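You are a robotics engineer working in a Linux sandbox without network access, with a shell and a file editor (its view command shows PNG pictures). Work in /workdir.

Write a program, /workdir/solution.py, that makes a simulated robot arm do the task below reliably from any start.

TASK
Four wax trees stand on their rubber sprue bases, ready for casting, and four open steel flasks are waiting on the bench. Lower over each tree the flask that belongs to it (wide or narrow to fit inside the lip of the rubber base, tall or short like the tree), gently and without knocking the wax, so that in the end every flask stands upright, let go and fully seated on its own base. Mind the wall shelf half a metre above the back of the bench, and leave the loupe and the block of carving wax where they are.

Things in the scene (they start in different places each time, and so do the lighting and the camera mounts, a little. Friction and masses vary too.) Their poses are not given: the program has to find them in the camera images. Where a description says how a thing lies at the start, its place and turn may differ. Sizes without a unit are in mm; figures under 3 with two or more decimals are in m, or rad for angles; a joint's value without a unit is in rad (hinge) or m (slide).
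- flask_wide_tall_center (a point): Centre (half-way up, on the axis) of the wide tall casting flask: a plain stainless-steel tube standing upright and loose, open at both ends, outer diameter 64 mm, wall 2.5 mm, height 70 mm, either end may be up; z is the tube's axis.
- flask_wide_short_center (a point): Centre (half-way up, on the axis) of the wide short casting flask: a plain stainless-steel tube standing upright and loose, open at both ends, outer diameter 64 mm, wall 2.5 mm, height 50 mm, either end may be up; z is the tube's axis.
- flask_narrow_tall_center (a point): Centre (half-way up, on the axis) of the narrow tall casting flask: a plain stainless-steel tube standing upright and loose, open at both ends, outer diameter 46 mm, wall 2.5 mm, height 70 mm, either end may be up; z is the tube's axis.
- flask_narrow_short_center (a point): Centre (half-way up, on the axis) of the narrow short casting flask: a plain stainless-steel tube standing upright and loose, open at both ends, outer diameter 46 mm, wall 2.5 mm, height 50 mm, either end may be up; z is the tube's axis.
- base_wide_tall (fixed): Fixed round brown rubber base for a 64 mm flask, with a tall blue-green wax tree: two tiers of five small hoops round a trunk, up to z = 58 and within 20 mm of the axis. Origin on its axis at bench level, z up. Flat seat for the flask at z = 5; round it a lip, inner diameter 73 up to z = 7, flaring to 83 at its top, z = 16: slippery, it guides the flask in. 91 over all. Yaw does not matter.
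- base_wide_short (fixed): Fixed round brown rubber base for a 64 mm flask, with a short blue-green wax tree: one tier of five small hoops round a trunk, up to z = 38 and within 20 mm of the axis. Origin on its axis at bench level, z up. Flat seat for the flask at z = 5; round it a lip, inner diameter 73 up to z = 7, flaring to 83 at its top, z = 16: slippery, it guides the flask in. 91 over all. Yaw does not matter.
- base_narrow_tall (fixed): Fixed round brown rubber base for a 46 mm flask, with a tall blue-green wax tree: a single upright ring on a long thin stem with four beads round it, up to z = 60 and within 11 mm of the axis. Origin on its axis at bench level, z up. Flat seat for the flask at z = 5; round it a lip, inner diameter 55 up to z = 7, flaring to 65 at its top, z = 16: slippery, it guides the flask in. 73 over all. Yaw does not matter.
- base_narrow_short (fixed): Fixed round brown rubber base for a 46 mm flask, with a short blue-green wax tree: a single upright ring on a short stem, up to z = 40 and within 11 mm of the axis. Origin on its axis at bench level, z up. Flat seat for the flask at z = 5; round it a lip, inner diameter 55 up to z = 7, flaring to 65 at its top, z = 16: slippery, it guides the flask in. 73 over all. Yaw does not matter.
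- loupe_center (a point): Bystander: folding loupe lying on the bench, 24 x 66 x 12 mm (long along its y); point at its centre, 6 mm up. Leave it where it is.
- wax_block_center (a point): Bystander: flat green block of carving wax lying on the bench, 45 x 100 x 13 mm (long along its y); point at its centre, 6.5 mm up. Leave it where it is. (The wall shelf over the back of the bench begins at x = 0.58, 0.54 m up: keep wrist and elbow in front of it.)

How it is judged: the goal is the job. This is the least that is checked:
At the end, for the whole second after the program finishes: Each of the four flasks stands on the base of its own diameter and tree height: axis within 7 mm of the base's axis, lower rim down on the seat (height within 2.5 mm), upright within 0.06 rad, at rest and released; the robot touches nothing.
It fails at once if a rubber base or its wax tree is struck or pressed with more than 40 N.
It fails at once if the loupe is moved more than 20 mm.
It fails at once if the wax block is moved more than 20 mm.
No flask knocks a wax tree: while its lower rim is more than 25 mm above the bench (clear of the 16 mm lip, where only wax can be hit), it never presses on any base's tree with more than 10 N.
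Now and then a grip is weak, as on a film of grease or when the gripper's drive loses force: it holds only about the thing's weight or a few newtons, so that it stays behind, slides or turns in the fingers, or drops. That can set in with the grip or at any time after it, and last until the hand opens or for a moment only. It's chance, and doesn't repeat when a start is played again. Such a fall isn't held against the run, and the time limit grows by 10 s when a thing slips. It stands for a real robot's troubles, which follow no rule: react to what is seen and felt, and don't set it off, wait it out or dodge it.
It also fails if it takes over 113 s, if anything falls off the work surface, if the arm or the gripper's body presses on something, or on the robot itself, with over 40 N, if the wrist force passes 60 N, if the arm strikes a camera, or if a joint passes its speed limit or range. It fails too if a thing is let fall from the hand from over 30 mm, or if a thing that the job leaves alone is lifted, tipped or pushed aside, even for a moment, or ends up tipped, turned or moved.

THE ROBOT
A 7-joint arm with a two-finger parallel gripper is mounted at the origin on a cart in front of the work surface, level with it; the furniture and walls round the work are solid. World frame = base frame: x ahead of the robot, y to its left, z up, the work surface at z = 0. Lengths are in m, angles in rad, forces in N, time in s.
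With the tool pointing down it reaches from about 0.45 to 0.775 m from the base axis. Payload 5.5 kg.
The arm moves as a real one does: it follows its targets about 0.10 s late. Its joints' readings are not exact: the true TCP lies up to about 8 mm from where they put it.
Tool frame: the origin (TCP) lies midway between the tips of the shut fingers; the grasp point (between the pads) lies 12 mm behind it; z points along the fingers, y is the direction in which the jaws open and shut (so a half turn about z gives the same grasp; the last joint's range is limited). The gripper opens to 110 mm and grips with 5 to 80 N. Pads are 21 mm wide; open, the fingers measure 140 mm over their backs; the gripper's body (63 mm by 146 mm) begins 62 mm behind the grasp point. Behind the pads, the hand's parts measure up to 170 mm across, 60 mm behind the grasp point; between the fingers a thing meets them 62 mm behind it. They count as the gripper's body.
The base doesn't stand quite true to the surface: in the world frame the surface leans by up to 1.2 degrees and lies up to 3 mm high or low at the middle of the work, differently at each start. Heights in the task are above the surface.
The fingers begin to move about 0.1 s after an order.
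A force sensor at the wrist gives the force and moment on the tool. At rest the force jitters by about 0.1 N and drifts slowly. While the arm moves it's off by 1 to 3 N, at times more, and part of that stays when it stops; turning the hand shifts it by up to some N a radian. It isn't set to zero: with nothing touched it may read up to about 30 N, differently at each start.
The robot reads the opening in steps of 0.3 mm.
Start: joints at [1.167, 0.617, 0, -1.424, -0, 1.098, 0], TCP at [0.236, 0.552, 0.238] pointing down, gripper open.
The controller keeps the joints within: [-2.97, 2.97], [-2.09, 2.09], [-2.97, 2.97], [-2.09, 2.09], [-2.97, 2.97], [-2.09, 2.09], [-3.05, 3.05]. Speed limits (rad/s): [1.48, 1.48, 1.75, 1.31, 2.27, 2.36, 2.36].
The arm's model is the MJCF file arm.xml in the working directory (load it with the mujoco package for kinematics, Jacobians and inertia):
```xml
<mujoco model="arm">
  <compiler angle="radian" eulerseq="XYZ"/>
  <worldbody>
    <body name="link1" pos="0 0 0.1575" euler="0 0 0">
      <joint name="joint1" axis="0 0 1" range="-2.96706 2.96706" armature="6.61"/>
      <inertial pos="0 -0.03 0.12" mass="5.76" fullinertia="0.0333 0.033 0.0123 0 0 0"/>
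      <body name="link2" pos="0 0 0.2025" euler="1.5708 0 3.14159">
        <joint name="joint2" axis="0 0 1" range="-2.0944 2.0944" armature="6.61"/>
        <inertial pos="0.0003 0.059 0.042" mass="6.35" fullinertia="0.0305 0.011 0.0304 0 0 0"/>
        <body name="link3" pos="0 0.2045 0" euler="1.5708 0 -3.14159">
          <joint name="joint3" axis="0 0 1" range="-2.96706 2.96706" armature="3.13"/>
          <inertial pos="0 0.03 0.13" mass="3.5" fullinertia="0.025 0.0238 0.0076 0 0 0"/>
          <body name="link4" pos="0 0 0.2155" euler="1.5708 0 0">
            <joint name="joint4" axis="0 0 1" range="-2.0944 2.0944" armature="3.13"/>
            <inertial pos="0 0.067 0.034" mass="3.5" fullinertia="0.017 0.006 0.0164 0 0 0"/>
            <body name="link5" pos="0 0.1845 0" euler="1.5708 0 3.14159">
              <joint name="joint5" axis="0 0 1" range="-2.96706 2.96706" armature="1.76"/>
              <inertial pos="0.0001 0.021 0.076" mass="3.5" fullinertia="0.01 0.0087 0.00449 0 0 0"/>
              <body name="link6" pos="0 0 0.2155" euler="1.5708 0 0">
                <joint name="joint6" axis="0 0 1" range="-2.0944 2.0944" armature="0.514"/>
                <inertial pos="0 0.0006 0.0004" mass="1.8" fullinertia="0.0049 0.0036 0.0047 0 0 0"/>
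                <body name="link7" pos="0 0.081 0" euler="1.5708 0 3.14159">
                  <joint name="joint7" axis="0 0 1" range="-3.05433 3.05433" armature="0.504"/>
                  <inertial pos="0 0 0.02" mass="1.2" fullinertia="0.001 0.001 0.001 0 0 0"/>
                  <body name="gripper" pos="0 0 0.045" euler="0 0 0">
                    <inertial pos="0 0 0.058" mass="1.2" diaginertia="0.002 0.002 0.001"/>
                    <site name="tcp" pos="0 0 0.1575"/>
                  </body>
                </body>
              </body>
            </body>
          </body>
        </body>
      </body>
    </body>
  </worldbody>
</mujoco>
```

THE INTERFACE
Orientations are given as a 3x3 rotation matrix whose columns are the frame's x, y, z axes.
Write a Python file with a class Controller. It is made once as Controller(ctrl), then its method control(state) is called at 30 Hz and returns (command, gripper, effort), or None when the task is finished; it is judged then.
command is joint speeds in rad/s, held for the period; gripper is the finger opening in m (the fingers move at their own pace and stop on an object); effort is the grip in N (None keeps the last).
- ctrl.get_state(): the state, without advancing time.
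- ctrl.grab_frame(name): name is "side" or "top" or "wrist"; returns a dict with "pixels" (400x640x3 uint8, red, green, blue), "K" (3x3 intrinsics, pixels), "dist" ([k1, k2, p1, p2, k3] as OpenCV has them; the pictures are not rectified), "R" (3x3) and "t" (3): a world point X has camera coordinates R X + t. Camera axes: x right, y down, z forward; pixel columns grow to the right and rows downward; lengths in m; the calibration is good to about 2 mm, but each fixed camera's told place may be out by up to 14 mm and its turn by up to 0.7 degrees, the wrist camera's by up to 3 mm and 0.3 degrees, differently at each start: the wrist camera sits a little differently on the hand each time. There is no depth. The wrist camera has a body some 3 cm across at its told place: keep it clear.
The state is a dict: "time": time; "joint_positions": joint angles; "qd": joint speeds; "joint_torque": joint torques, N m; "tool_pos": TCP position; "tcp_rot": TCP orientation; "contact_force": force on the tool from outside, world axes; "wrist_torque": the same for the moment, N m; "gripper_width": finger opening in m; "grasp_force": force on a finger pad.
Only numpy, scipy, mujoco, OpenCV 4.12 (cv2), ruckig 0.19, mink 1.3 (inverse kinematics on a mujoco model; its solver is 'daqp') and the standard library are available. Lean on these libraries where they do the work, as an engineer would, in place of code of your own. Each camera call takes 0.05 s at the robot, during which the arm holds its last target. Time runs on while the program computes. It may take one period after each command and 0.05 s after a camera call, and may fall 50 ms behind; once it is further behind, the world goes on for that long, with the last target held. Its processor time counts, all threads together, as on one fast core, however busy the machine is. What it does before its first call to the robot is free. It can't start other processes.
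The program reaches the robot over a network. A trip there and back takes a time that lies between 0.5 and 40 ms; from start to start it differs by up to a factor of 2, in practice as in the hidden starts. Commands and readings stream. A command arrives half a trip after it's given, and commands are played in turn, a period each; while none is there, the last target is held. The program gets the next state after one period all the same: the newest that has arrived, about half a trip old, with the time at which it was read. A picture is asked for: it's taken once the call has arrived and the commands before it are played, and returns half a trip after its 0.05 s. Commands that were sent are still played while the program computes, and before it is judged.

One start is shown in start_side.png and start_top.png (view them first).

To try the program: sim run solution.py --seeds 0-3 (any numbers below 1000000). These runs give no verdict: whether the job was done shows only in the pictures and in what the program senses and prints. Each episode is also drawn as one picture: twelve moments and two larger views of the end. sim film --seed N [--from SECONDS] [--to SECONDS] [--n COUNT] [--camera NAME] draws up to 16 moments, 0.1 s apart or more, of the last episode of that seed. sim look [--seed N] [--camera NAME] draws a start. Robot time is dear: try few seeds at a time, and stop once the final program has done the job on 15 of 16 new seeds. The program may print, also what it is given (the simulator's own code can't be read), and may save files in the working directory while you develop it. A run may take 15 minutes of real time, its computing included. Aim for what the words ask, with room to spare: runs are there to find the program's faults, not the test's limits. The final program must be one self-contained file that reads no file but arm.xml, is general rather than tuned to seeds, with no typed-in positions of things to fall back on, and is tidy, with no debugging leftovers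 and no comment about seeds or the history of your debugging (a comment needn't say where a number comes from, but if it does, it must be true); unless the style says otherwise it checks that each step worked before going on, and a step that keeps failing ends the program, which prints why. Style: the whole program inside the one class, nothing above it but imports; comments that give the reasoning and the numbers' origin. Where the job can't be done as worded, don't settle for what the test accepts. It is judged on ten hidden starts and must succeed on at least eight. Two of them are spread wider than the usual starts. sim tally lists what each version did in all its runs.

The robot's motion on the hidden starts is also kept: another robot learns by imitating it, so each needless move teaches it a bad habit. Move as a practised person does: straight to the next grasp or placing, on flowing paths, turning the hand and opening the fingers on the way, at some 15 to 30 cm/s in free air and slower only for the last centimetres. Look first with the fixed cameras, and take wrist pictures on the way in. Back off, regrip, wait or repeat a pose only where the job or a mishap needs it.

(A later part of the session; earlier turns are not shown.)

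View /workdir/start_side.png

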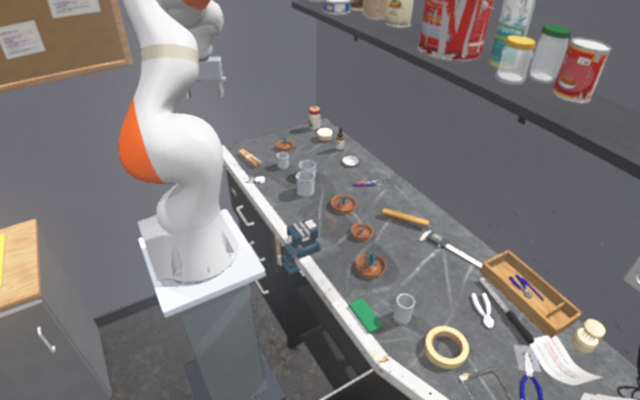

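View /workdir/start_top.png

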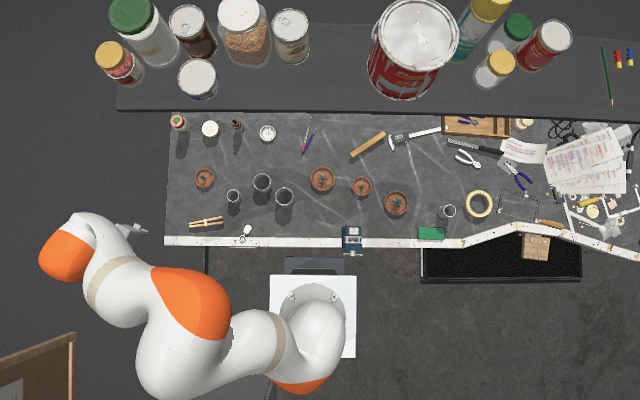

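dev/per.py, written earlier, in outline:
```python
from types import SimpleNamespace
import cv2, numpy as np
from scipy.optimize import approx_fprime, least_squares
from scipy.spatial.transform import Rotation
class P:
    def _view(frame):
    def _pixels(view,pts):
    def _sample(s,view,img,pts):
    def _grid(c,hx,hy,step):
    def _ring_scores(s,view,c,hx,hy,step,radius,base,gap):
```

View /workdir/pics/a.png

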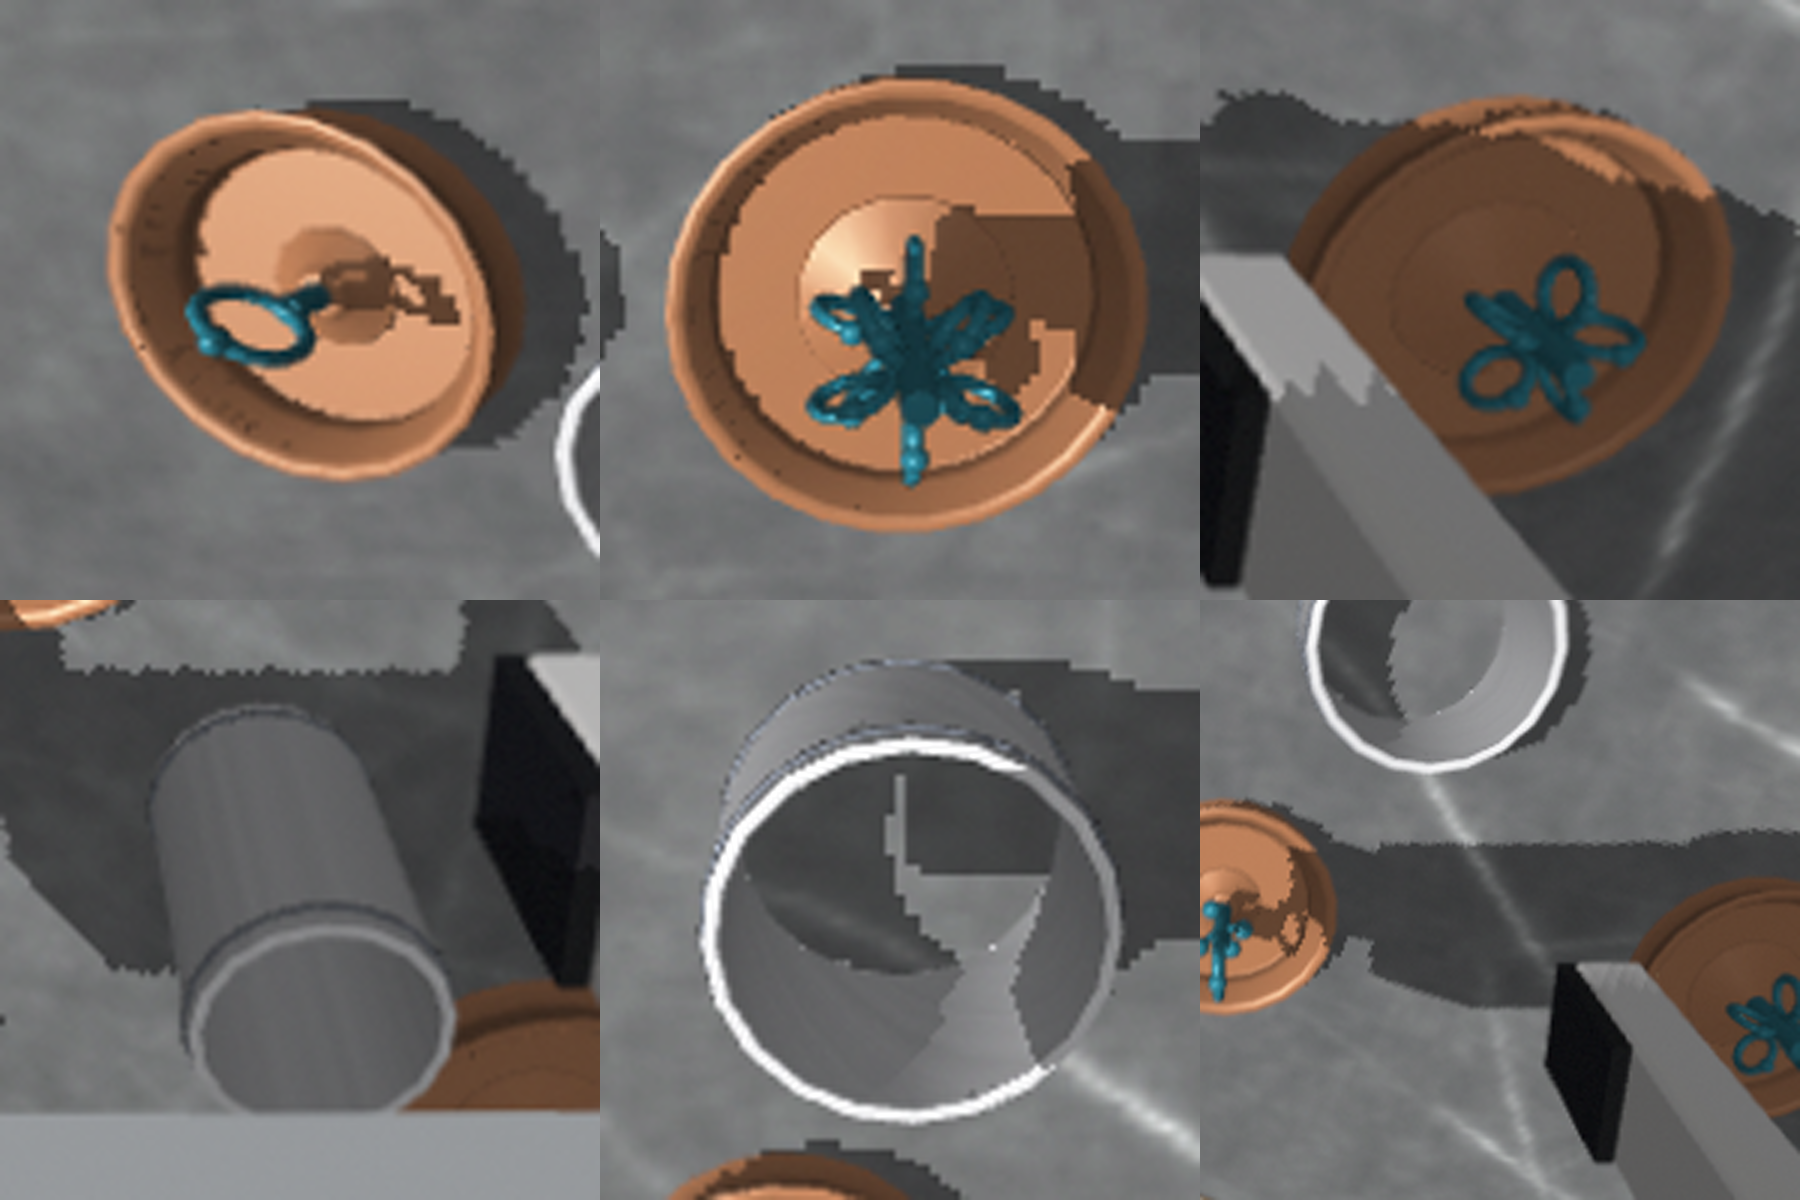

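```bash
cd /workdir; cat > dev/per2.py <<'E'
import sys; sys.path.insert(0,'dev')
from per import *
class Q(P):
    FOOT=0.004
    def outline(s,view,c,radius,base,reach):
        """edge points"""
        a=np.arange(96)*np.pi/48
        out=np.stack([np.cos(a),np.sin(a),0*a],-1)
        px=np.linalg.norm(c-view.C)/view.K[0,0]
        step=px/3
        n=int((reach+0.004+3*px)/step)
        d=np.arange(-n,n+1)*step
        ring=c+radius*out
        if base:
            foot=c+[0,0,-s.LIP_Z]+(radius-s.FOOT)*out
            foot=view.C+(foot-view.C)*((c[2]-view.C[2])/(foot[:,2:]-view.C[2]))
            ring=ring+np.maximum(((foot-ring)*out).sum(1,keepdims=True),0)*out
        prof=s._sample(view,view.brown if base else view.grey,ring[:,None]+d[:,None]*out[:,None])
        sh=lambda k:np.roll(prof,-k,1)
        if base:
            resp=sh(-3)+sh(-2)-sh(2)-sh(3); strength=(sh(-5)-sh(5))/0.05
        else:
            prof=np.log(prof)
            h=max(s.WALL/2/step,1.5); i,o=int(round(h-1.5)),int(round(h+2))
            l,r=sh(-i)-sh(-o),sh(i)-sh(o)
            resp=l+r+np.minimum(l,r); strength=np.minimum(l,r)/0.04
        resp[:,np.abs(d)>reach]=-9
        k=resp.argmax(1); rows=np.arange(len(a))
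        ok=(strength[rows,k]>1)&(np.abs(d[k])<reach-step)
        return (ring+d[k,None]*out)[ok],px
    def fit(s,view,c,radius,base,sz=0.02):
        c0=c.copy()
        for reach in (0.004,0.002):
            px=np.linalg.norm(c-view.C)/view.K[0,0]
            pts,px=s.outline(view,c,radius,base,max(reach,1.5*px))
            if len(pts)<20:return c,0,9
            rays=(pts-view.C)/(pts[:,2:]-view.C[2])
            def res(p):
                e=np.linalg.norm(view.C+rays*(p[2]-view.C[2])-p,axis=1)-radius
                if base:
                    f=p-[0,0,s.LIP_Z]
                    e=np.minimum(e,np.linalg.norm(view.C+rays*(f[2]-view.C[2])-f,axis=1)-radius+s.FOOT)
                return np.r_[e*(c0[2]-view.C[2])/(p[2]-view.C[2])/(0.4*px),(p[2]-c0[2])/sz]
            r=least_squares(res,c,loss='cauchy',x_scale=0.001,max_nfev=15);c=r.x
        e=r.fun[:-1]
        return c,(np.abs(e)<2).sum()/96,np.median(np.abs(e))*0.4
    def find(s,view,c,R,base,reach,sz=0.02):
        px=np.linalg.norm(c-view.C)/view.K[0,0]
        radius=R+s.LIP_OUT if base else R-s.WALL/2
        best=None
        for k in ((1,) if px>0.0015 or base else (0.94,1,1.06)):
            cc=view.C+(c-view.C)*k
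            g,sc=s._ring_scores(view,cc,reach,reach,0.0015 if px>0.0015 else 0.001,radius,base,0.004 if base else max(0.003,1.7*px))
            i=np.unravel_index(sc.argmax(),sc.shape)
            if best is None or sc[i]>best[0]:best=(sc[i],g[i])
        return best[0],*s.fit(view,best[1],radius,base,sz)
    def tree(s,view,c,R):
        look=c-view.C; flat=look*[1,1,0]; sin=np.linalg.norm(flat)/np.linalg.norm(look)
        side=np.cross(look,[0,0,1]);side/=np.linalg.norm(side);up=np.cross(side,look);up/=np.linalg.norm(up)
        r=R-0.009
        u=np.arange(-r,r+1e-6,0.001);v=np.arange(-r,r+0.05*sin,0.001)
        im=s._sample(view,view.teal,c+v[:,None,None]*up+u[None,:,None]*side)
        return im,v,sin
if __name__=='__main__':
    import pickle,time
    np.set_printoptions(precision=1,suppress=True,linewidth=200)
    log,fr,objs=pickle.load(open('data/explore.pkl','rb'));p=Q()
    V=[(f[1],p._view(f[3])) for f in fr if f[0]=='wrist']
    for FOOT in (0.004,):
      p.FOOT=FOOT
      for k,(c,base,R) in enumerate(objs):
        v=dict(V)[('still',k)]
        c=p.find(v,c,R,base,0.03)[1]
        print('obj',k,base,R,c*1000)
        for tag,v in V:
            uv=p._pixels(v,c)
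            if not(20<uv[0]<620 and 20<uv[1]<320):continue
            t=time.time();sc,cc,fr_,rms=p.find(v,c,R,base,0.012)
            print('   ',tag,uv,'sc %.2f'%sc,(cc-c)*1000,'in %.2f rms %.2f  %.0f ms'%(fr_,rms,1000*(time.time()-t)))
E
OMP_NUM_THREADS=1 python dev/per2.py
```

```text
obj 0 1 0.023 [456.5 442.8  20.4]
    start [517.8 175.1] sc 0.90 [1.2 4.5 4.3] in 0.97 rms 0.16  7 ms
    ('move', 0) [388.7 179.4] sc 1.00 [2.1 0.8 1.3] in 1.00 rms 0.27  9 ms
    ('still', 0) [322.  200.4] sc 1.00 [-0.  0.  0.] in 0.98 rms 0.24  8 ms
    ('move', 1) [299.3 175.1] sc 1.00 [-0.5 -0.2  0.7] in 1.00 rms 0.29  8 ms
    ('still', 1) [232.3 144.1] sc 1.00 [-1.1  1.8  1.4] in 0.98 rms 0.08  8 ms
    ('move', 2) [171.7 144.6] sc 0.98 [ 0.1 -0.   4.5] in 0.93 rms 0.32  8 ms
    ('still', 2) [103.6 182.6] sc 0.78 [-0.8  0.8  4.4] in 0.93 rms 0.18  8 ms
    ('move', 3) [24.3 90.9] sc 0.60 [-2.2 -0.1  2.4] in 0.51 rms 0.15  8 ms
obj 1 0 0.023 [442.9 343.5  74. ]
    start [549.6 263.7] sc 0.94 [ 6.5 -1.5 -2.6] in 1.00 rms 0.04  5 ms
    ('move', 0) [441.2 287.1] sc -0.05 [ 1. -7. -0.] in 0.00 rms 9.00  4 ms
    ('still', 0) [381.4 316. ] sc 0.62 [ 1.3 -2.3 -0.7] in 0.74 rms 0.01  8 ms
    ('move', 1) [376.9 287.6] sc 0.87 [ 0.4 -2.6 -1.1] in 0.95 rms 0.28  8 ms
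    ('still', 1) [333.1 241.3] sc 0.86 [-0.  -0.  -0.1] in 0.90 rms 0.28  7 ms
    ('move', 2) [271.1 214.2] sc 0.89 [-0.1  0.4  0.6] in 0.91 rms 0.26  9 ms
    ('still', 2) [184.6 219.7] sc 1.00 [-0.5  2.6  0.5] in 1.00 rms 0.27  8 ms
    ('move', 3) [ 89.6 143.1] sc 1.00 [-0.6  0.9  0.6] in 1.00 rms 0.03  7 ms
obj 2 1 0.032 [440.5 230.2  17. ]
    start [531.4 303.3] sc 0.31 [2.8 3.2 3.7] in 0.40 rms 0.04  7 ms
    ('move', 1) [438.  315.9] sc 0.28 [9. 6. 0.] in 0.00 rms 9.00  2 ms
    ('still', 1) [432.9 265.8] sc 0.73 [ 1.8 -1.1  1.3] in 0.78 rms 0.31  7 ms
    ('move', 2) [398.4 224.8] sc 0.84 [ 1.2 -1.3  2. ] in 0.86 rms 0.29  8 ms
    ('still', 2) [330.8 197.9] sc 1.00 [-0. -0. -0.] in 0.99 rms 0.04  8 ms
    ('move', 3) [260.2 166.2] sc 1.00 [ 0.8 -1.8  1.9] in 1.00 rms 0.31  8 ms
    ('still', 3) [204.3  98.3] sc 0.89 [ 1.7 -1.7  1.9] in 1.00 rms 0.18  8 ms
    ('move', 4) [173.8 152.5] sc 0.91 [ 3.1 -2.8  3.5] in 0.99 rms 0.31  8 ms
    ('still', 4) [169.  272.9] sc 0.49 [ 0.6 -2.4  2.3] in 0.56 rms 0.21  8 ms
    ('move', 5) [140.3 318.9] sc 0.42 [ 4. -8.  0.] in 0.00 rms 9.00  2 ms
obj 3 1 0.023 [413.7  96.7  13.9]
    ('move', 2) [507.9 279.5] sc 0.52 [-1.4 -2.  -0.6] in 0.58 rms 0.25  7 ms
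    ('still', 2) [464.8 222.4] sc 0.81 [-0.1  2.5  2.3] in 0.80 rms 0.31  7 ms
    ('move', 3) [388.9 224.2] sc 0.96 [0.5 0.6 2.7] in 0.91 rms 0.31  7 ms
    ('still', 3) [325.6 194.2] sc 1.00 [0. 0. 0.] in 1.00 rms 0.31  7 ms
    ('move', 4) [307.6 224.2] sc 0.97 [0.7 0.6 1.7] in 0.93 rms 0.31  10 ms
    ('still', 4) [307.6 295.1] sc 0.91 [-1.2  0.9  1.7] in 0.93 rms 0.26  7 ms
    ('move', 5) [258.2 289.4] sc 0.54 [-0.2  0.3  3.7] in 0.60 rms 0.24  7 ms
    ('still', 5) [234.7 314.7] sc 0.36 [ 1.   2.3 -9.1] in 0.00 rms 9.00  6 ms
obj 4 0 0.032 [513.8  75.1  51.1]
    ('move', 2) [613.3 212. ] sc 0.58 [ 1.  -3.  -0.7] in 0.59 rms 0.33  11 ms
    ('still', 2) [533.8 123.2] sc 1.00 [ 1.4  0.1 -0.4] in 1.00 rms 0.02  8 ms
    ('move', 3) [467.  135.9] sc 1.00 [ 2.1 -0.9  0.1] in 1.00 rms 0.17  8 ms
    ('still', 3) [416.  112.5] sc 1.00 [ 2.6 -0.4  1.1] in 1.00 rms 0.05  8 ms
    ('move', 4) [376.3 138. ] sc 1.00 [ 2.3 -0.8  0.6] in 1.00 rms 0.05  8 ms
    ('still', 4) [332.  217.4] sc 0.97 [-0. -0. -0.] in 0.96 rms 0.30  8 ms
    ('move', 5) [207.4 215.3] sc 0.91 [0.1 0.5 0.3] in 0.90 rms 0.03  8 ms
    ('still', 5) [152.1 266.5] sc 1.00 [0.  2.  0.4] in 1.00 rms 0.02  8 ms
obj 5 1 0.032 [438.1 -82.6  12.7]
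    ('move', 3) [558.2 241.6] sc 0.69 [ 3.2 -3.4  0.8] in 0.91 rms 0.18  8 ms
    ('still', 3) [487.7 252.7] sc 0.65 [ 3.3 -2.6  1.4] in 0.71 rms 0.11  8 ms
    ('move', 4) [482.8 256.8] sc 0.62 [ 2.5 -3.   0.9] in 0.65 rms 0.17  7 ms
    ('still', 4) [489.2 272.5] sc 0.50 [ 0.8 -2.8  0.6] in 0.58 rms 0.05  7 ms
    ('move', 5) [410.5 194. ] sc 1.00 [ 0.1 -1.8  1.8] in 0.94 rms 0.35  11 ms
    ('still', 5) [333.1 190. ] sc 1.00 [-0.   0.  -0.1] in 0.98 rms 0.29  8 ms
    ('move', 6) [303.2 295. ] sc 0.91 [ 0.9 -3.   3.2] in 0.98 rms 0.30  8 ms
obj 6 0 0.032 [ 488.  -265.8   67.2]
    ('move', 6) [370.  116.7] sc 0.71 [ 0.7 -1.9  0.1] in 0.76 rms 0.31  9 ms
    ('still', 6) [343.  218.3] sc 1.00 [-0. -0.  0.] in 1.00 rms 0.28  9 ms
    ('move', 7) [200.7 319.6] sc 0.33 [-2.9 -1.4 -1.2] in 0.33 rms 0.23  9 ms
obj 7 0 0.023 [ 460.  -486.9   44.6]
    ('move', 7) [424.9 142.4] sc 0.85 [ 0.9 -1.1 -0.2] in 0.90 rms 0.29  8 ms
    ('still', 7) [344.  202.8] sc 0.97 [-0.   0.  -0.1] in 1.00 rms 0.02  7 ms
    ('shut', 7) [344.  202.8] sc 0.88 [-0.  -0.1  0. ] in 0.96 rms 0.29  7 ms
```

```bash
cd /workdir; cat > solution.py <<'E'
import itertools
from types import SimpleNamespace

import cv2
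import mink
import mujoco
import numpy as np
import ruckig
from scipy.optimize import approx_fprime, least_squares
from scipy.spatial.transform import Rotation


class Controller:
    """Lowers four casting flasks over their wax trees."""

    class Failure(Exception):
        """A step that keeps failing; it ends the program."""

    DT = 1 / 30
    UP = np.array([0.0, 0.0, 1.0])

    RADII = (0.032, 0.023)
    TALL, SHORT = 0.070, 0.050
    WALL = 0.0025
    SEAT_Z, LIP_Z = 0.005, 0.016
    LIP_EXTRA = 0.0135
    FOOT_INSET = 0.004
    TREE_GAP = 0.012
    TREE_SPLIT = 0.033

    SPEED, ACCEL, JERK = 0.27, 0.9, 6.0
    CREEP = 0.02
    CORNER = 0.3
    GRIP = 15.0
    PLAY = 0.011
    MIN_REACH, REACH_BLEND = 0.415, 0.012

    def __init__(self, ctrl):
        self.ctrl = ctrl
        model = mujoco.MjModel.from_xml_path("arm.xml")
        self.arm = mink.Configuration(model)
        self.reach_task = mink.FrameTask("tcp", "site", position_cost=1.0, orientation_cost=0.5)
        self.elbow_task = mink.PostureTask(model, cost=[0, 0, 0.05, 0, 0, 0, 0])
        self.elbow_task.set_target(np.zeros(7))
        speeds = 0.85 * np.array([1.48, 1.48, 1.75, 1.31, 2.27, 2.36, 2.36])
        self.limits = [
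            mink.ConfigurationLimit(model, min_distance_from_limits=0.02),
            mink.VelocityLimit(model, {f"joint{i + 1}": v for i, v in enumerate(speeds)})]

        self.state = ctrl.get_state()
        self.arm.update(np.array(self.state["joint_positions"]))
        pos, rot = np.array(self.state["tool_pos"]), np.array(self.state["tcp_rot"])
        yaw = np.arctan2(rot[1, 0], rot[0, 0]) % (2 * np.pi)
        self.across = self._channel([*self._unwarp(pos[:2]), yaw, 0.0], [1, 1, 6, 3])
        self.upward = self._channel([pos[2]], [1])
        self.opening = self.state["gripper_width"]
        self.backlog = []
        self.program = self._job()

    def control(self, state):
        self.state = state
        if self.backlog:
            self._note(*self.backlog.pop())
        try:
            next(self.program)
        except StopIteration:
            return None
        except self.Failure as why:
            print(f"Stopped: {why}")
            return None
        return self._advance(), self.opening, self.GRIP

    # ---- the job ----

    def _job(self):
        self._survey()
        while not all(f.done for f in self.flasks):
            flask = self._next_flask()
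            flask.tries += 1
            if flask.tries > 5:
                raise self.Failure(f"the {self._name(flask)} flask is not seated after five tries")
            held = yield from self._pick(flask)
            if held:
                flask.done = yield from self._place(flask, held)
            yield from self._let_go(flask)
        self._aim_height(self.floor + 0.02)
        yield from self._arrive()

    def _next_flask(self):
        def route(order):
            stops = [self.state["tool_pos"]]
            for flask in order:
                stops += [self._point(flask), self._point(self._base_for(flask))]
            return np.linalg.norm(np.diff(stops, axis=0), axis=1).sum()
        return min(itertools.permutations([f for f in self.flasks if not f.done]), key=route)[0]

    def _pick(self, flask):
        rim = self._point(flask)
        yaw = self._choose_yaw(flask, rim)
        self._aim_height(self._bench(rim) + 0.12)
        while self._height() < self.floor:
            yield
        self.opening = 2 * (flask.radius + self.PLAY)
        self._aim_across(rim, yaw)
        if self._doubt(flask) > 0.006:
            yield from self._until_within(0.7)
            self._look(flask)
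            self._aim_across(self._point(flask), yaw)
        yield from self._until_within(self.CORNER)
        rim = self._measure(self._look(flask), flask, self._point(flask), 0.012)
        if rim is None:
            raise self.Failure("flask not found")
        self._aim_across(rim, yaw)
        yield from self._until_within(self.CORNER + 0.03)
        depth = self._depth(flask)
        self._aim_height(rim[2] - depth)
        rest = self._force()
        while self._left(self.upward) > 0.0:
            if self._force()[2] - rest[2] > 10:
                yield from self._halt()
                return None
            yield
        self.opening = 0.0
        yield from self._wait(0.8, lambda: self.state["grasp_force"] > 0.6 * self.GRIP)
        if not self._holding(flask):
            return None
        held = SimpleNamespace(rim=np.array([0.0, 0.0, -depth]), tilt=0.0)
        return self._in_hand(self._look(), flask, held) or held

    def _place(self, flask, held):
        base = self._base_for(flask)
        length = self._length(flask)
        lip = self._point(base)
        yaw = self._choose_yaw(flask, lip)
        start = self._height()
        self._aim_height(self._bench(lip) + self.TALL + self.SEAT_Z + length + 0.003)
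        while self._height() < start + 0.03:
            if not self._holding(flask):
                return False
            yield
        self._aim_across(lip - self._turn(yaw, 0) @ held.rim, yaw)
        while self._left(self.across) > self.CORNER - 0.05:
            if not self._holding(flask):
                return False
            yield
        view = self._look(base)
        held = self._in_hand(view, flask, held) or held
        seen = self._measure(view, base, self._point(base), 0.008)
        lip = self._point(base) if seen is None else seen
        seated = lip + (self.SEAT_Z - self.LIP_Z + length) * self.UP
        goal = seated - self._turn(yaw, -held.tilt) @ held.rim
        self._aim_across(goal, yaw, -held.tilt)
        yield from self._until_within(self.CORNER + 0.03)
        yield from self._lower(goal[2])
        self.opening = 2 * (flask.radius + 0.008)
        yield from self._wait(0.6, lambda: self.state["gripper_width"] > 2 * flask.radius + 0.005)
        rim = self._measure(self._look(), flask, seated, 0.008)
        self.floor = seated[2] + 0.012
        if rim is None:
            return False
        self._put(flask, rim)
        return np.linalg.norm((rim - seated)[:2]) < 0.007 and abs(rim[2] - seated[2]) < 0.005

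    def _lower(self, z):
        self._aim_height(z + 0.006, -self.CREEP)
        forces = [self._force()]
        while self._left(self.upward) > self.DT:
            if np.linalg.norm(self._force() - forces[0]) > 8:
                yield from self._halt()
                return
            yield
        self._aim_height(z - 0.008, speed=self.CREEP)
        while self._left(self.upward) > 0:
            forces.append(self._force())
            if len(forces) > 6 and forces[-1][2] - forces[-5][2] > 2.5 or forces[-1][2] - forces[0][2] > 6:
                break
            yield
        self._aim_height(self.state["tool_pos"][2])

    def _let_go(self, flask):
        if not flask.done:
            yield from self._halt()
            self.opening = 2 * (flask.radius + self.PLAY)
            self.floor = self._bench(self.state["tool_pos"]) + 0.09
            yield from self._wait(0.5)

    def _holding(self, flask):
        return abs(self.state["gripper_width"] - 2 * flask.radius) < 0.005

    def _depth(self, flask):
        return 0.034 if self._length(flask) == self.TALL else 0.027

    def _choose_yaw(self, flask, at):
        now = self.across.inp.current_position[2]
        outward = np.pi + np.arctan2(at[1], at[0])
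        yaws = outward + np.radians(np.arange(-130, 131, 5))
        jaw = np.stack([np.sin(yaws), -np.cos(yaws), 0 * yaws], -1)
        along = flask.radius + self.PLAY + np.linspace(0, 0.025, 6)
        along = np.r_[-along, along]
        fingers = at * [1, 1, 0] + along[None, :, None] * jaw[:, None]
        cost = np.abs(yaws - now) + 0.5 * (yaws - outward) ** 2
        for other in self.flasks + self.bases:
            if other is flask:
                continue
            size = other.radius - (self.TREE_GAP if other.is_base else 0)
            gap = np.linalg.norm((fingers - self._point(other))[..., :2], axis=-1).min(1) - size - 0.011
            cost += 2 * (np.maximum(0.018 - gap, 0) / 0.01) ** 2
        return yaws[cost.argmin()]

    # ---- motion ----

    def _channel(self, start, scale):
        n, scale = len(start), np.array(scale, float)
        inp = ruckig.InputParameter(n)
        inp.current_position = inp.target_position = list(start)
        inp.max_velocity = list(self.SPEED * scale)
        inp.max_acceleration = list(self.ACCEL * scale)
        inp.max_jerk = list(self.JERK * scale)
        inp.synchronization = ruckig.Synchronization.Phase
        return SimpleNamespace(inp=inp, out=ruckig.OutputParameter(n), plan=ruckig.Trajectory(n),
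                               otg=ruckig.Ruckig(n, self.DT))

    def _warp(self, xy):
        r = np.hypot(*xy)
        return np.asarray(xy) / r * (
            self.MIN_REACH + self.REACH_BLEND * np.logaddexp(0, (r - self.MIN_REACH) / self.REACH_BLEND))

    def _unwarp(self, xy):
        r = np.hypot(*xy)
        beyond = max(r - self.MIN_REACH, 1e-4) / self.REACH_BLEND
        return np.asarray(xy) / r * (self.MIN_REACH + self.REACH_BLEND * np.log(np.expm1(beyond)))

    @staticmethod
    def _turn(yaw, pitch):
        return Rotation.from_euler("ZXY", [yaw, np.pi, pitch]).as_matrix()

    def _aim_across(self, point, yaw, pitch=0.0):
        self.across.inp.target_position = [*self._unwarp(point[:2]), yaw, pitch]

    def _aim_height(self, z, end_speed=0.0, speed=SPEED):
        inp = self.upward.inp
        inp.target_position, inp.target_velocity, inp.max_velocity = [z], [end_speed], [speed]

    def _height(self):
        return self.upward.inp.current_position[0]

    @staticmethod
    def _left(channel):
        channel.otg.calculate(channel.inp, channel.plan)
        return channel.plan.duration if channel.plan.duration > 1e-3 else 0.0

    def _advance(self):
        for channel in (self.across, self.upward):
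            channel.otg.update(channel.inp, channel.out)
            channel.out.pass_to_input(channel.inp)
        u, v, yaw, pitch = self.across.inp.current_position
        self.reach_task.set_target(mink.SE3.from_rotation_and_translation(
            mink.SO3.from_matrix(self._turn(yaw, pitch)), np.r_[self._warp((u, v)), self._height()]))
        speed = mink.solve_ik(self.arm, [self.reach_task, self.elbow_task], self.DT, "daqp",
                              damping=1e-6, limits=self.limits)
        self.arm.integrate_inplace(speed, self.DT)
        return speed

    def _until_within(self, seconds):
        while self._left(self.across) > seconds:
            yield

    def _arrive(self):
        while self._left(self.across) or self._left(self.upward):
            yield

    def _wait(self, seconds, until=lambda: False):
        end = self.state["time"] + seconds
        while self.state["time"] < end and not until():
            yield

    def _halt(self):
        self._aim_height(self.state["tool_pos"][2])
        inp = self.across.inp
        v = np.array(inp.current_velocity)
        inp.target_position = list(inp.current_position + v * (np.abs(v) / inp.max_acceleration + 0.15) / 2)
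        yield from self._arrive()

    def _force(self):
        return np.array(self.state["contact_force"])

    # ---- the scene ----

    def _survey(self):
        self.top, side, wrist = (self._view(name) for name in ("top", "side", "wrist"))
        self.bases, self.flasks = [], []
        found = []
        for group, is_base, z in ((self.bases, True, self.LIP_Z), (self.flasks, False, 0.06)):
            for radius in self.RADII:
                kind = SimpleNamespace(radius=radius, is_base=is_base)
                grid, score = self._ring_scores(self.top, kind, np.array([0.48, 0, z]), (0.24, 0.68), 0.002)
                for _ in range(2):
                    best = np.unravel_index(score.argmax(), score.shape)
                    if score[best] < 0.3:
                        raise self.Failure("the top camera does not show four bases and four flasks")
                    group.append(SimpleNamespace(radius=radius, is_base=is_base, slot=15 + 3 * len(found),
                                                 done=False, tries=0, tallness=0.0))
                    found.append(grid[best])
                    score[np.linalg.norm(grid - grid[best], axis=-1) < 0.05] = -1

        self.mean = np.r_[np.zeros(15), np.ravel(found)]
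        camera = [0.008] * 3 + [0.007] * 3
        self.cov = np.diag(np.square(camera * 2 + [0.005, 0.013, 0.013]
                                     + [0.1, 0.1, 0] * 4 + [0.1, 0.1, 0.01] * 4))
        for a, b in (self.flasks[:2], self.flasks[2:]):
            self.cov[a.slot + 2, b.slot + 2] = self.cov[b.slot + 2, a.slot + 2] = -0.99 * 0.01 ** 2
        self.top.slot, side.slot = 0, 6
        for thing, point in zip(self.bases + self.flasks, found):
            self._note(self.top, thing, point, 0.004)

        maps = [self._ring_scores(side, b, self._expected(side, b), (0.06, 0.06), 0.003) for b in self.bases]
        best = np.unravel_index(sum(score for _, score in maps).argmax(), maps[0][1].shape)
        for base, (grid, _) in zip(self.bases, maps):
            self._note(side, base, grid[best], 0.015)
        for flask in self.flasks:
            self._note(side, flask, reach=0.03)
        self.backlog = [(wrist, thing) for thing in self.flasks + self.bases]
        self.floor = 0.0

    def _bench(self, point, x=None):
        x = self.mean if x is None else x
        return x[12] + x[13] * (point[0] - 0.5) + x[14] * point[1]

    def _point(self, thing, x=None):
        x = self.mean if x is None else x
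        p = x[thing.slot:thing.slot + 3]
        return p + self._bench(p, x) * self.UP

    def _expected(self, view, thing, x=None):
        x = self.mean if x is None else x
        p = self._point(thing, x)
        if view.slot is None:
            return p
        shift, turn = x[view.slot:view.slot + 3], x[view.slot + 3:view.slot + 6]
        return p - shift - np.cross(turn, p - view.C)

    def _doubt(self, thing):
        return np.sqrt(self.cov.diagonal()[thing.slot:thing.slot + 2].max())

    def _fuse(self, predict, measured, sigma):
        H = approx_fprime(self.mean, predict, 1e-4)
        S = H @ self.cov @ H.T + sigma ** 2 * np.eye(len(measured))
        error = measured - predict(self.mean)
        if error @ np.linalg.solve(S, error) > 25:
            return False
        gain = np.linalg.solve(S, H @ self.cov).T
        self.mean = self.mean + gain @ error
        self.cov = self.cov - gain @ S @ gain.T
        return True

    def _note(self, view, thing, guess=None, reach=None):
        guess = self._expected(view, thing) if guess is None else guess
        reach = reach or min(0.004 + 3 * self._doubt(thing), 0.035)
        seen = self._measure(view, thing, guess, reach, 0.55)
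        if seen is None:
            return
        if view.slot is None:
            fits = self._fuse(lambda x: self._point(thing, x), seen, 0.003)
        else:
            fits = self._fuse(lambda x: self._pixels(view, self._expected(view, thing, x)),
                              self._pixels(view, seen), 0.7)
        if fits and thing.is_base:
            self._weigh_tree(view, thing, seen)

    def _put(self, flask, rim):
        i = flask.slot
        self.mean[i:i + 2] = rim[:2]
        self.cov[i:i + 2], self.cov[:, i:i + 2] = 0, 0
        self.cov[i, i] = self.cov[i + 1, i + 1] = 0.003 ** 2

    def _twin(self, thing):
        group = self.bases if thing.is_base else self.flasks
        return next(t for t in group if t.radius == thing.radius and t is not thing)

    def _length(self, flask):
        taller = self.mean[flask.slot + 2] > self.mean[self._twin(flask).slot + 2]
        return self.TALL if taller else self.SHORT

    def _base_for(self, flask):
        pair = sorted((b for b in self.bases if b.radius == flask.radius), key=lambda b: b.tallness)
        return pair[self._length(flask) == self.TALL]

    def _name(self, flask):
        return (("wide" if flask.radius == self.RADII[0] else "narrow") + " "
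                + ("tall" if self._length(flask) == self.TALL else "short"))

    # ---- pictures ----

    def _view(self, name):
        frame = self.ctrl.grab_frame(name)
        r, g, b = cv2.split(frame["pixels"].astype(np.float32))
        total = r + g + b + 20
        R = np.array(frame["R"])
        brown, teal = (r - g) / total, ((g + b) / 2 - r) / total
        return SimpleNamespace(K=np.array(frame["K"]), k1=frame["dist"][0], R=R, C=-R.T @ frame["t"],
                               slot=None, bright=np.log(total), brown=brown - np.median(brown[::8, ::8]),
                               teal=teal - np.median(teal[::8, ::8]))

    def _look(self, target=None):
        view = self._view("wrist")
        if target is not None:
            self._note(view, target)
            self.backlog = [(view, t) for t in self.flasks + self.bases if t is not target and not t.done]
        return view

    @staticmethod
    def _pixels(view, points):
        c = (points - view.C) @ view.R.T
        n = c[..., :2] / np.maximum(c[..., 2:], 1e-3)
        r2 = np.minimum((n * n).sum(-1, keepdims=True), 4)
        return n * (1 + view.k1 * r2) * view.K.diagonal()[:2] + view.K[:2, 2]

    def _sample(self, view, image, points):
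        return cv2.remap(image, self._pixels(view, points).astype(np.float32), None, cv2.INTER_LINEAR)

    def _circle(self, thing):
        return thing.radius + (self.LIP_EXTRA if thing.is_base else -self.WALL / 2)

    @staticmethod
    def _spokes(view, centre, axes, count):
        """Directions round a circle, and the length that one pixel covers along each."""
        angles = np.arange(count) * 2 * np.pi / count
        spokes = np.outer(np.cos(angles), axes[:, 0]) + np.outer(np.sin(angles), axes[:, 1])
        ray = centre - view.C
        slant = (spokes @ ray) / max(abs(axes[:, 2] @ ray), 0.2 * np.linalg.norm(ray))
        return spokes, (view.R[2] @ ray) / view.K[0, 0] * np.hypot(1, slant)

    def _ring_scores(self, view, thing, centre, reach, step, axes=np.eye(3)):
        radius = self._circle(thing)
        spokes, pixel = self._spokes(view, centre, axes, 32)
        gaps = np.maximum(1.5 * pixel, 0.003)
        pad = int((radius + gaps.max()) / step) + 2
        nx, ny = int(reach[0] / step), int(reach[1] / step)
        i, j = np.mgrid[-nx - pad:nx + pad + 1, -ny - pad:ny + pad + 1]
        grid = centre + step * (i[..., None] * axes[:, 0] + j[..., None] * axes[:, 1])
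        image = self._sample(view, view.brown if thing.is_base else view.bright, grid)
        if thing.is_base:
            image = np.clip((image - 0.025) / 0.06, 0, 1)

        def shifted(offset):
            di, dj = pad + np.rint(offset @ axes[:, :2] / step).astype(int)
            return image[di:di + 2 * nx + 1, dj:dj + 2 * ny + 1]

        score = 0
        for spoke, gap in zip(spokes, gaps):
            inner, outer = shifted((radius - gap) * spoke), shifted((radius + gap) * spoke)
            if thing.is_base:
                score = score + np.minimum(inner, shifted(0.7 * radius * spoke)) - outer
            else:
                score = score + np.clip((shifted(radius * spoke) - np.maximum(inner, outer)) / 0.12, -0.5, 1)
        return grid[pad:-pad, pad:-pad], score / len(spokes)

    def _outline(self, view, thing, centre, axes, reach):
        radius = self._circle(thing)
        spokes, pixel = self._spokes(view, centre, axes, 96)
        ring = centre + radius * spokes
        if thing.is_base:
            foot = ring - self.LIP_Z * self.UP - self.FOOT_INSET * spokes - view.C
            foot = view.C + foot * (centre[2] - view.C[2]) / foot[:, 2:]
            ring = ring + np.maximum(((foot - ring) * spokes).sum(1, keepdims=True), 0) * spokes
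        step = pixel / 3
        span = int(max(reach / np.median(step), 5))
        half = self.WALL / 2 / np.median(step)
        inner, outer = round(max(half - 1.5, 0)), round(max(half + 2, 4))
        pad = outer + 5
        offsets = np.arange(-span - pad, span + pad + 1) * step[:, None]
        profile = self._sample(view, view.brown if thing.is_base else view.bright,
                               ring[:, None] + offsets[..., None] * spokes[:, None])

        def at(k):
            return profile[:, pad + k:pad + k + 2 * span + 1]

        if thing.is_base:
            response, clear = at(-3) + at(-2) - at(2) - at(3), at(-5) - at(5) > 0.04
        else:
            rise, fall = at(-inner) - at(-outer), at(inner) - at(outer)
            response, clear = rise + fall + np.minimum(rise, fall), np.minimum(rise, fall) > 0.03
        peak = response.argmax(1)
        rows = np.flatnonzero(clear[np.arange(len(peak)), peak] & (peak > 0) & (peak < 2 * span))
        a, b, c = (response[rows, peak[rows] + k] for k in (-1, 0, 1))
        shift = (peak[rows] - span + (a - c) / (2 * (a - 2 * b + c) - 1e-9)) * step[rows]
        return ring[rows] + shift[:, None] * spokes[rows], pixel[rows]

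    def _fit(self, view, thing, centre, axes, depth_doubt, hinge=None):
        radius, start = self._circle(thing), centre
        p = np.r_[centre, 0.0]

        def turned(angle):
            return axes if hinge is None else cv2.Rodrigues(angle * hinge)[0] @ axes

        for reach in (0.004, 0.002):
            points, pixel = self._outline(view, thing, p[:3], turned(p[3]), reach)
            if len(points) < 15:
                return centre, 0.0, 0.0
            rays = points - view.C

            def miss(c, normal, r):
                scale = ((c - view.C) @ normal) / (rays @ normal)
                return (np.linalg.norm(view.C + rays * scale[:, None] - c, axis=1) - r) / scale

            def residuals(p):
                normal = turned(p[3])[:, 2]
                error = miss(p[:3], normal, radius)
                if thing.is_base:
                    error = np.minimum(error, miss(p[:3] - self.LIP_Z * normal, normal, radius - self.FOOT_INSET))
                return np.r_[error / (0.4 * pixel), (p[:3] - start) @ normal / depth_doubt, p[3] / 0.3]

            result = least_squares(residuals, p, loss="cauchy", x_scale=[1e-3, 1e-3, 1e-3, 0.03], max_nfev=12)
            p = result.x
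        return p[:3], p[3], (np.abs(result.fun[:-2]) < 2.5).sum() / 96

    def _measure(self, view, thing, guess, reach, share=0.35):
        u, v = self._pixels(view, guess)
        if not (0 < u < 640 and 0 < v < 400):
            return None
        close = view.slot is None
        ray = guess - view.C
        slides = (0, -0.01, 0.01) if close and not thing.is_base else (0,)
        maps = [self._ring_scores(view, thing, guess + ray * dz / ray[2], (reach, reach), 0.001 if close else 0.0015)
                for dz in slides]
        grid, score = max(maps, key=lambda m: m[1].max())
        centre = grid[np.unravel_index(score.argmax(), score.shape)]
        centre, _, seen = self._fit(view, thing, centre, np.eye(3), 0.005 if close else 1e-4)
        return centre if seen >= share else None

    def _in_hand(self, view, flask, held):
        if not hasattr(self, "mount"):
            rot, pos = np.array(self.state["tcp_rot"]), np.array(self.state["tool_pos"])
            self.mount = (view.R @ rot, rot.T @ (view.C - pos))
        view = SimpleNamespace(**{**vars(view), "R": self.mount[0], "C": self.mount[1]})
        hinge = np.array([0.0, 1.0, 0.0])
        axes = cv2.Rodrigues(held.tilt * hinge)[0]
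        grid, score = self._ring_scores(view, flask, held.rim, (0.006, 0.006), 0.001, axes)
        centre = grid[np.unravel_index(score.argmax(), score.shape)]
        rim, turn, seen = self._fit(view, flask, centre, axes, 0.01, hinge)
        self.dbg = ("in_hand", rim * 1000, turn, seen, score.max())
        if seen < 0.4:
            return None
        if abs(held.tilt + turn) < 0.06:
            return SimpleNamespace(rim=self._fit(view, flask, rim, np.eye(3), 0.01)[0], tilt=0.0)
        return SimpleNamespace(rim=rim, tilt=held.tilt + turn)

    def _weigh_tree(self, view, base, lip):
        ray = (lip - view.C) / np.linalg.norm(lip - view.C)
        slant = np.hypot(*ray[:2])
        if slant < 0.2:
            return
        right = np.cross(ray, self.UP) / slant
        up = np.cross(right, ray)
        size = base.radius - self.TREE_GAP + 0.003
        u, v = np.arange(-size, size, 0.001), np.arange(-size, size + 0.045 * slant, 0.001)
        teal = self._sample(view, view.teal, lip + v[:, None, None] * up + u[None, :, None] * right)
        around = np.minimum(np.maximum(teal[:, :1], teal[:, -1:]), 0)
        weight = np.maximum(teal - around - 0.03, 0).sum(1)
        if weight.sum() < 1:
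            return
        height = self.LIP_Z + (weight @ v) / weight.sum() / slant
        pixel = np.linalg.norm(lip - view.C) / view.K[0, 0]
        doubt = 0.002 + 0.7 * pixel / slant
        self.dbg = ("tree", base.slot, height * 1000, slant, weight.sum())
        base.tallness += np.clip(height - self.TREE_SPLIT, -0.006, 0.006) * 0.012 / doubt ** 2
E
cat > dev/off.py <<'E'
import sys,pickle,glob,time,numpy as np
sys.path.insert(0,'.')
from solution import Controller
np.set_printoptions(precision=1,suppress=True,linewidth=200)
class Fake:
    def __init__(s,f): s.st,s.fr=pickle.load(open(f,'rb'))
    def get_state(s): return s.st
    def grab_frame(s,n): return s.fr[n]
class C(Controller):
    def _weigh_tree(s,v,b,l):
        s.dbg=None;super()._weigh_tree(v,b,l)
        if s.dbg: s.tr.setdefault(b.slot,[]).append('%s:%.0f(%.2f,%.0f)'%({0:'T',6:'S',None:'W'}[v.slot],*s.dbg[2:]))
    def _fuse(s,*a):
        r=super()._fuse(*a);s.n+='+' if r else 'x';return r
    def _note(s,*a,**k):
        n=len(s.n);super()._note(*a,**k)
        if len(s.n)==n:s.n+='.'
for f in sorted(glob.glob('data/s0*')):
    c=C(Fake(f));c.tr={};c.n='';t=time.time();c._survey();t=time.time()-t
    h=np.array([c.mean[k.slot+2] for k in c.flasks])*1000; m=c.mean.copy()
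    while c.backlog:c._note(*c.backlog.pop())
    print(f,c.n[:8],c.n[8:16],c.n[16:],'%.2fs'%t,h,np.array([c.mean[k.slot+2] for k in c.flasks])*1000,np.array([b.tallness for b in c.bases]),'doubt',np.array([c._doubt(k) for k in c.flasks])*1000,'rmin %.3f'%min(np.hypot(*c._point(k)[:2]) for k in c.flasks+c.bases))
    print('      ',*[c.tr.get(b.slot) for b in c.bases])
E
OMP_NUM_THREADS=1 python dev/off.py
```

```text
data/s000.pkl ++++++++ ++++++++ ...+.... 0.29s [50.8 69.1 69.2 50.8] [50.7 69.1 69.4 50.6] [ 2.8 -2.9 -2.9 -1.1] doubt [4.2 4.8 5.6 4.3] rmin 0.452
       ['T:34(0.29,138)', 'S:32(0.86,156)', 'W:37(0.66,291)'] ['S:26(0.77,127)'] ['T:30(0.22,22)', 'S:28(0.68,25)'] ['S:30(0.82,46)']
data/s001.pkl ++++++++ ++++++++ +.+..... 0.29s [69.6 50.3 69.  51. ] [69.7 50.3 69.4 50.7] [-2.6  5.  -2.7 -2.1] doubt [3.7 4.  3.7 5.2] rmin 0.498
       ['S:26(0.81,128)'] ['T:37(0.34,185)', 'S:32(0.85,164)', 'W:39(0.59,199)'] ['S:26(0.66,16)'] ['T:35(0.26,58)', 'S:30(0.83,47)', 'W:32(0.76,62)']
data/s002.pkl ++++++++ ++.+++++ +....+.. 0.26s [51.  69.  69.6 50.3] [50.5 69.5 68.2 51.8] [-2.3  0.4  0.  -6.1] doubt [3.7 4.5 2.5 5.3] rmin 0.426
       ['S:28(0.76,107)'] ['T:38(0.22,120)', 'S:33(0.83,171)'] None ['T:32(0.35,11)', 'S:31(0.87,4)', 'W:27(0.61,57)']
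data/s003.pkl ++++++++ ++++++++ .+.....+ 0.26s [67.5 52.4 49.6 70.4] [68.7 51.3 50.  70. ] [-0.1 -2.8 -2.1 -2.7] doubt [2.5 3.9 3.5 5.1] rmin 0.434
       ['T:37(0.25,141)', 'S:32(0.64,239)'] ['S:27(0.78,110)'] ['T:30(0.24,44)', 'S:27(0.84,29)', 'W:34(0.78,93)'] ['S:24(0.82,19)']
data/s004.pkl ++++++++ ++++++++ +.+..+.. 0.28s [69.5 50.4 51.1 68.8] [69.4 50.5 49.  70.6] [-2.6  3.5 -0.2 -7. ] doubt [4.1 3.6 2.3 3.3] rmin 0.490
       ['S:24(0.79,91)'] ['T:38(0.30,156)', 'S:31(0.85,158)', 'W:37(0.65,202)'] ['T:32(0.26,52)', 'S:33(0.61,65)'] ['S:27(0.81,15)', 'W:28(0.77,38)']
data/s005.pkl ++++++++ ++++++++ .+.+.... 0.27s [51.3 68.7 68.9 51. ] [51.7 68.3 68.6 51.2] [-3.1 -0.7  3.1 -2.9] doubt [3.7 3.9 4.3 4. ] rmin 0.456
       ['T:27(0.31,96)', 'S:24(0.86,119)', 'W:33(0.65,146)'] ['S:32(0.80,197)'] ['T:33(0.37,63)', 'S:29(0.88,41)', 'W:47(0.51,92)'] ['T:33(0.24,12)', 'S:26(0.68,29)']
data/s006.pkl ++++++++ ++++++++ ..+....+ 0.26s [69.2 50.7 69.9 50.1] [70.2 49.8 69.8 50.2] [ 1.2 -6.6 -0.7 -2.6] doubt [2.5 4.4 4.1 3.8] rmin 0.450
       ['T:38(0.23,123)', 'S:35(0.64,248)'] ['T:27(0.25,72)', 'S:25(0.84,134)', 'W:29(0.74,167)'] ['S:31(0.80,53)'] ['S:25(0.80,22)']
data/s007.pkl ++++++++ ++++++++ .....+.. 0.27s [69.8 50.2 68.6 51.3] [69.8 50.2 69.4 50.6] [-3.3 -0.5 -2.2 -2.7] doubt [5.  5.3 2.9 4.6] rmin 0.475
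       ['T:28(0.24,90)', 'S:24(0.66,114)'] ['T:37(0.20,152)', 'S:31(0.84,146)'] ['S:29(0.76,37)'] ['S:26(0.82,16)']
data/s008.pkl ++++++++ ++++++.+ .....++. 0.27s [69.2 50.8 67.9 52.1] [69.9 49.9 69.2 50.9] [ 0.7 -2.6 -1.9 -2.8] doubt [3.8 2.5 2.5 3.8] rmin 0.427
       ['T:36(0.27,167)', 'S:34(0.60,199)'] ['S:24(0.81,102)'] ['T:35(0.21,52)', 'S:29(0.66,42)'] ['S:26(0.71,23)']
data/s009.pkl ++++++++ ++++++++ +....+.+ 0.28s [50.6 69.4 50.7 69.1] [49.5 70.4 49.  70.7] [ 0.7 -2.7 -2.1 -6.6] doubt [2.3 4.5 2.3 3.8] rmin 0.501
       ['S:34(0.76,156)'] ['S:24(0.80,103)'] ['S:28(0.82,29)'] ['T:29(0.32,25)', 'S:25(0.86,18)', 'W:29(0.63,35)']
data/s010.pkl ++++++++ ++++.+.+ +......+ 0.31s [50.1 70.  69.2 50.7] [47.3 72.5 68.4 51.5] [ 0.2 -2.7 -2.7  1.6] doubt [2.5 3.9 4.  4.5] rmin 0.444
       ['T:41(0.23,132)', 'S:33(0.70,208)'] ['S:25(0.81,85)'] ['S:25(0.82,24)'] ['T:34(0.35,62)', 'S:29(0.87,39)', 'W:37(0.57,100)']
data/s011.pkl ++++++++ ++++++++ +.+..... 0.29s [69.1 50.8 69.2 50.8] [69.1 50.9 69.1 50.9] [-2.4  1.9 -2.8  1.4] doubt [3.5 3.5 4.2 3.6] rmin 0.426
       ['T:27(0.29,106)', 'S:29(0.65,80)'] ['T:39(0.23,131)', 'S:33(0.84,129)', 'W:35(0.79,257)'] ['S:27(0.77,24)'] ['T:36(0.31,38)', 'S:32(0.86,29)', 'W:35(0.63,102)']
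data/s012.pkl ++++++++ ++++++++ .+.+.... 0.29s [68.8 51.1 51.  69.1] [68.8 51.1 51.  69.1] [-7.6 -0.1  1.2 -2.7] doubt [3.7 3.7 5.5 4.7] rmin 0.422
       ['T:30(0.32,93)', 'S:25(0.85,98)', 'W:25(0.56,139)'] ['T:38(0.23,145)', 'S:32(0.83,180)'] ['T:36(0.35,55)', 'S:31(0.86,32)', 'W:35(0.67,84)'] ['S:24(0.76,24)']
data/s013.pkl ++++++++ ++++++++ ...+.+.. 0.28s [70.  49.9 69.6 50.3] [69.2 50.8 68.  51.7] [ 4.7 -2.8 -1.6 -2.8] doubt [3.6 4.5 2.5 3.7] rmin 0.468
       ['T:36(0.36,145)', 'S:32(0.86,158)', 'W:39(0.54,232)'] ['S:26(0.70,124)'] ['S:29(0.80,51)'] ['S:25(0.76,19)']
```

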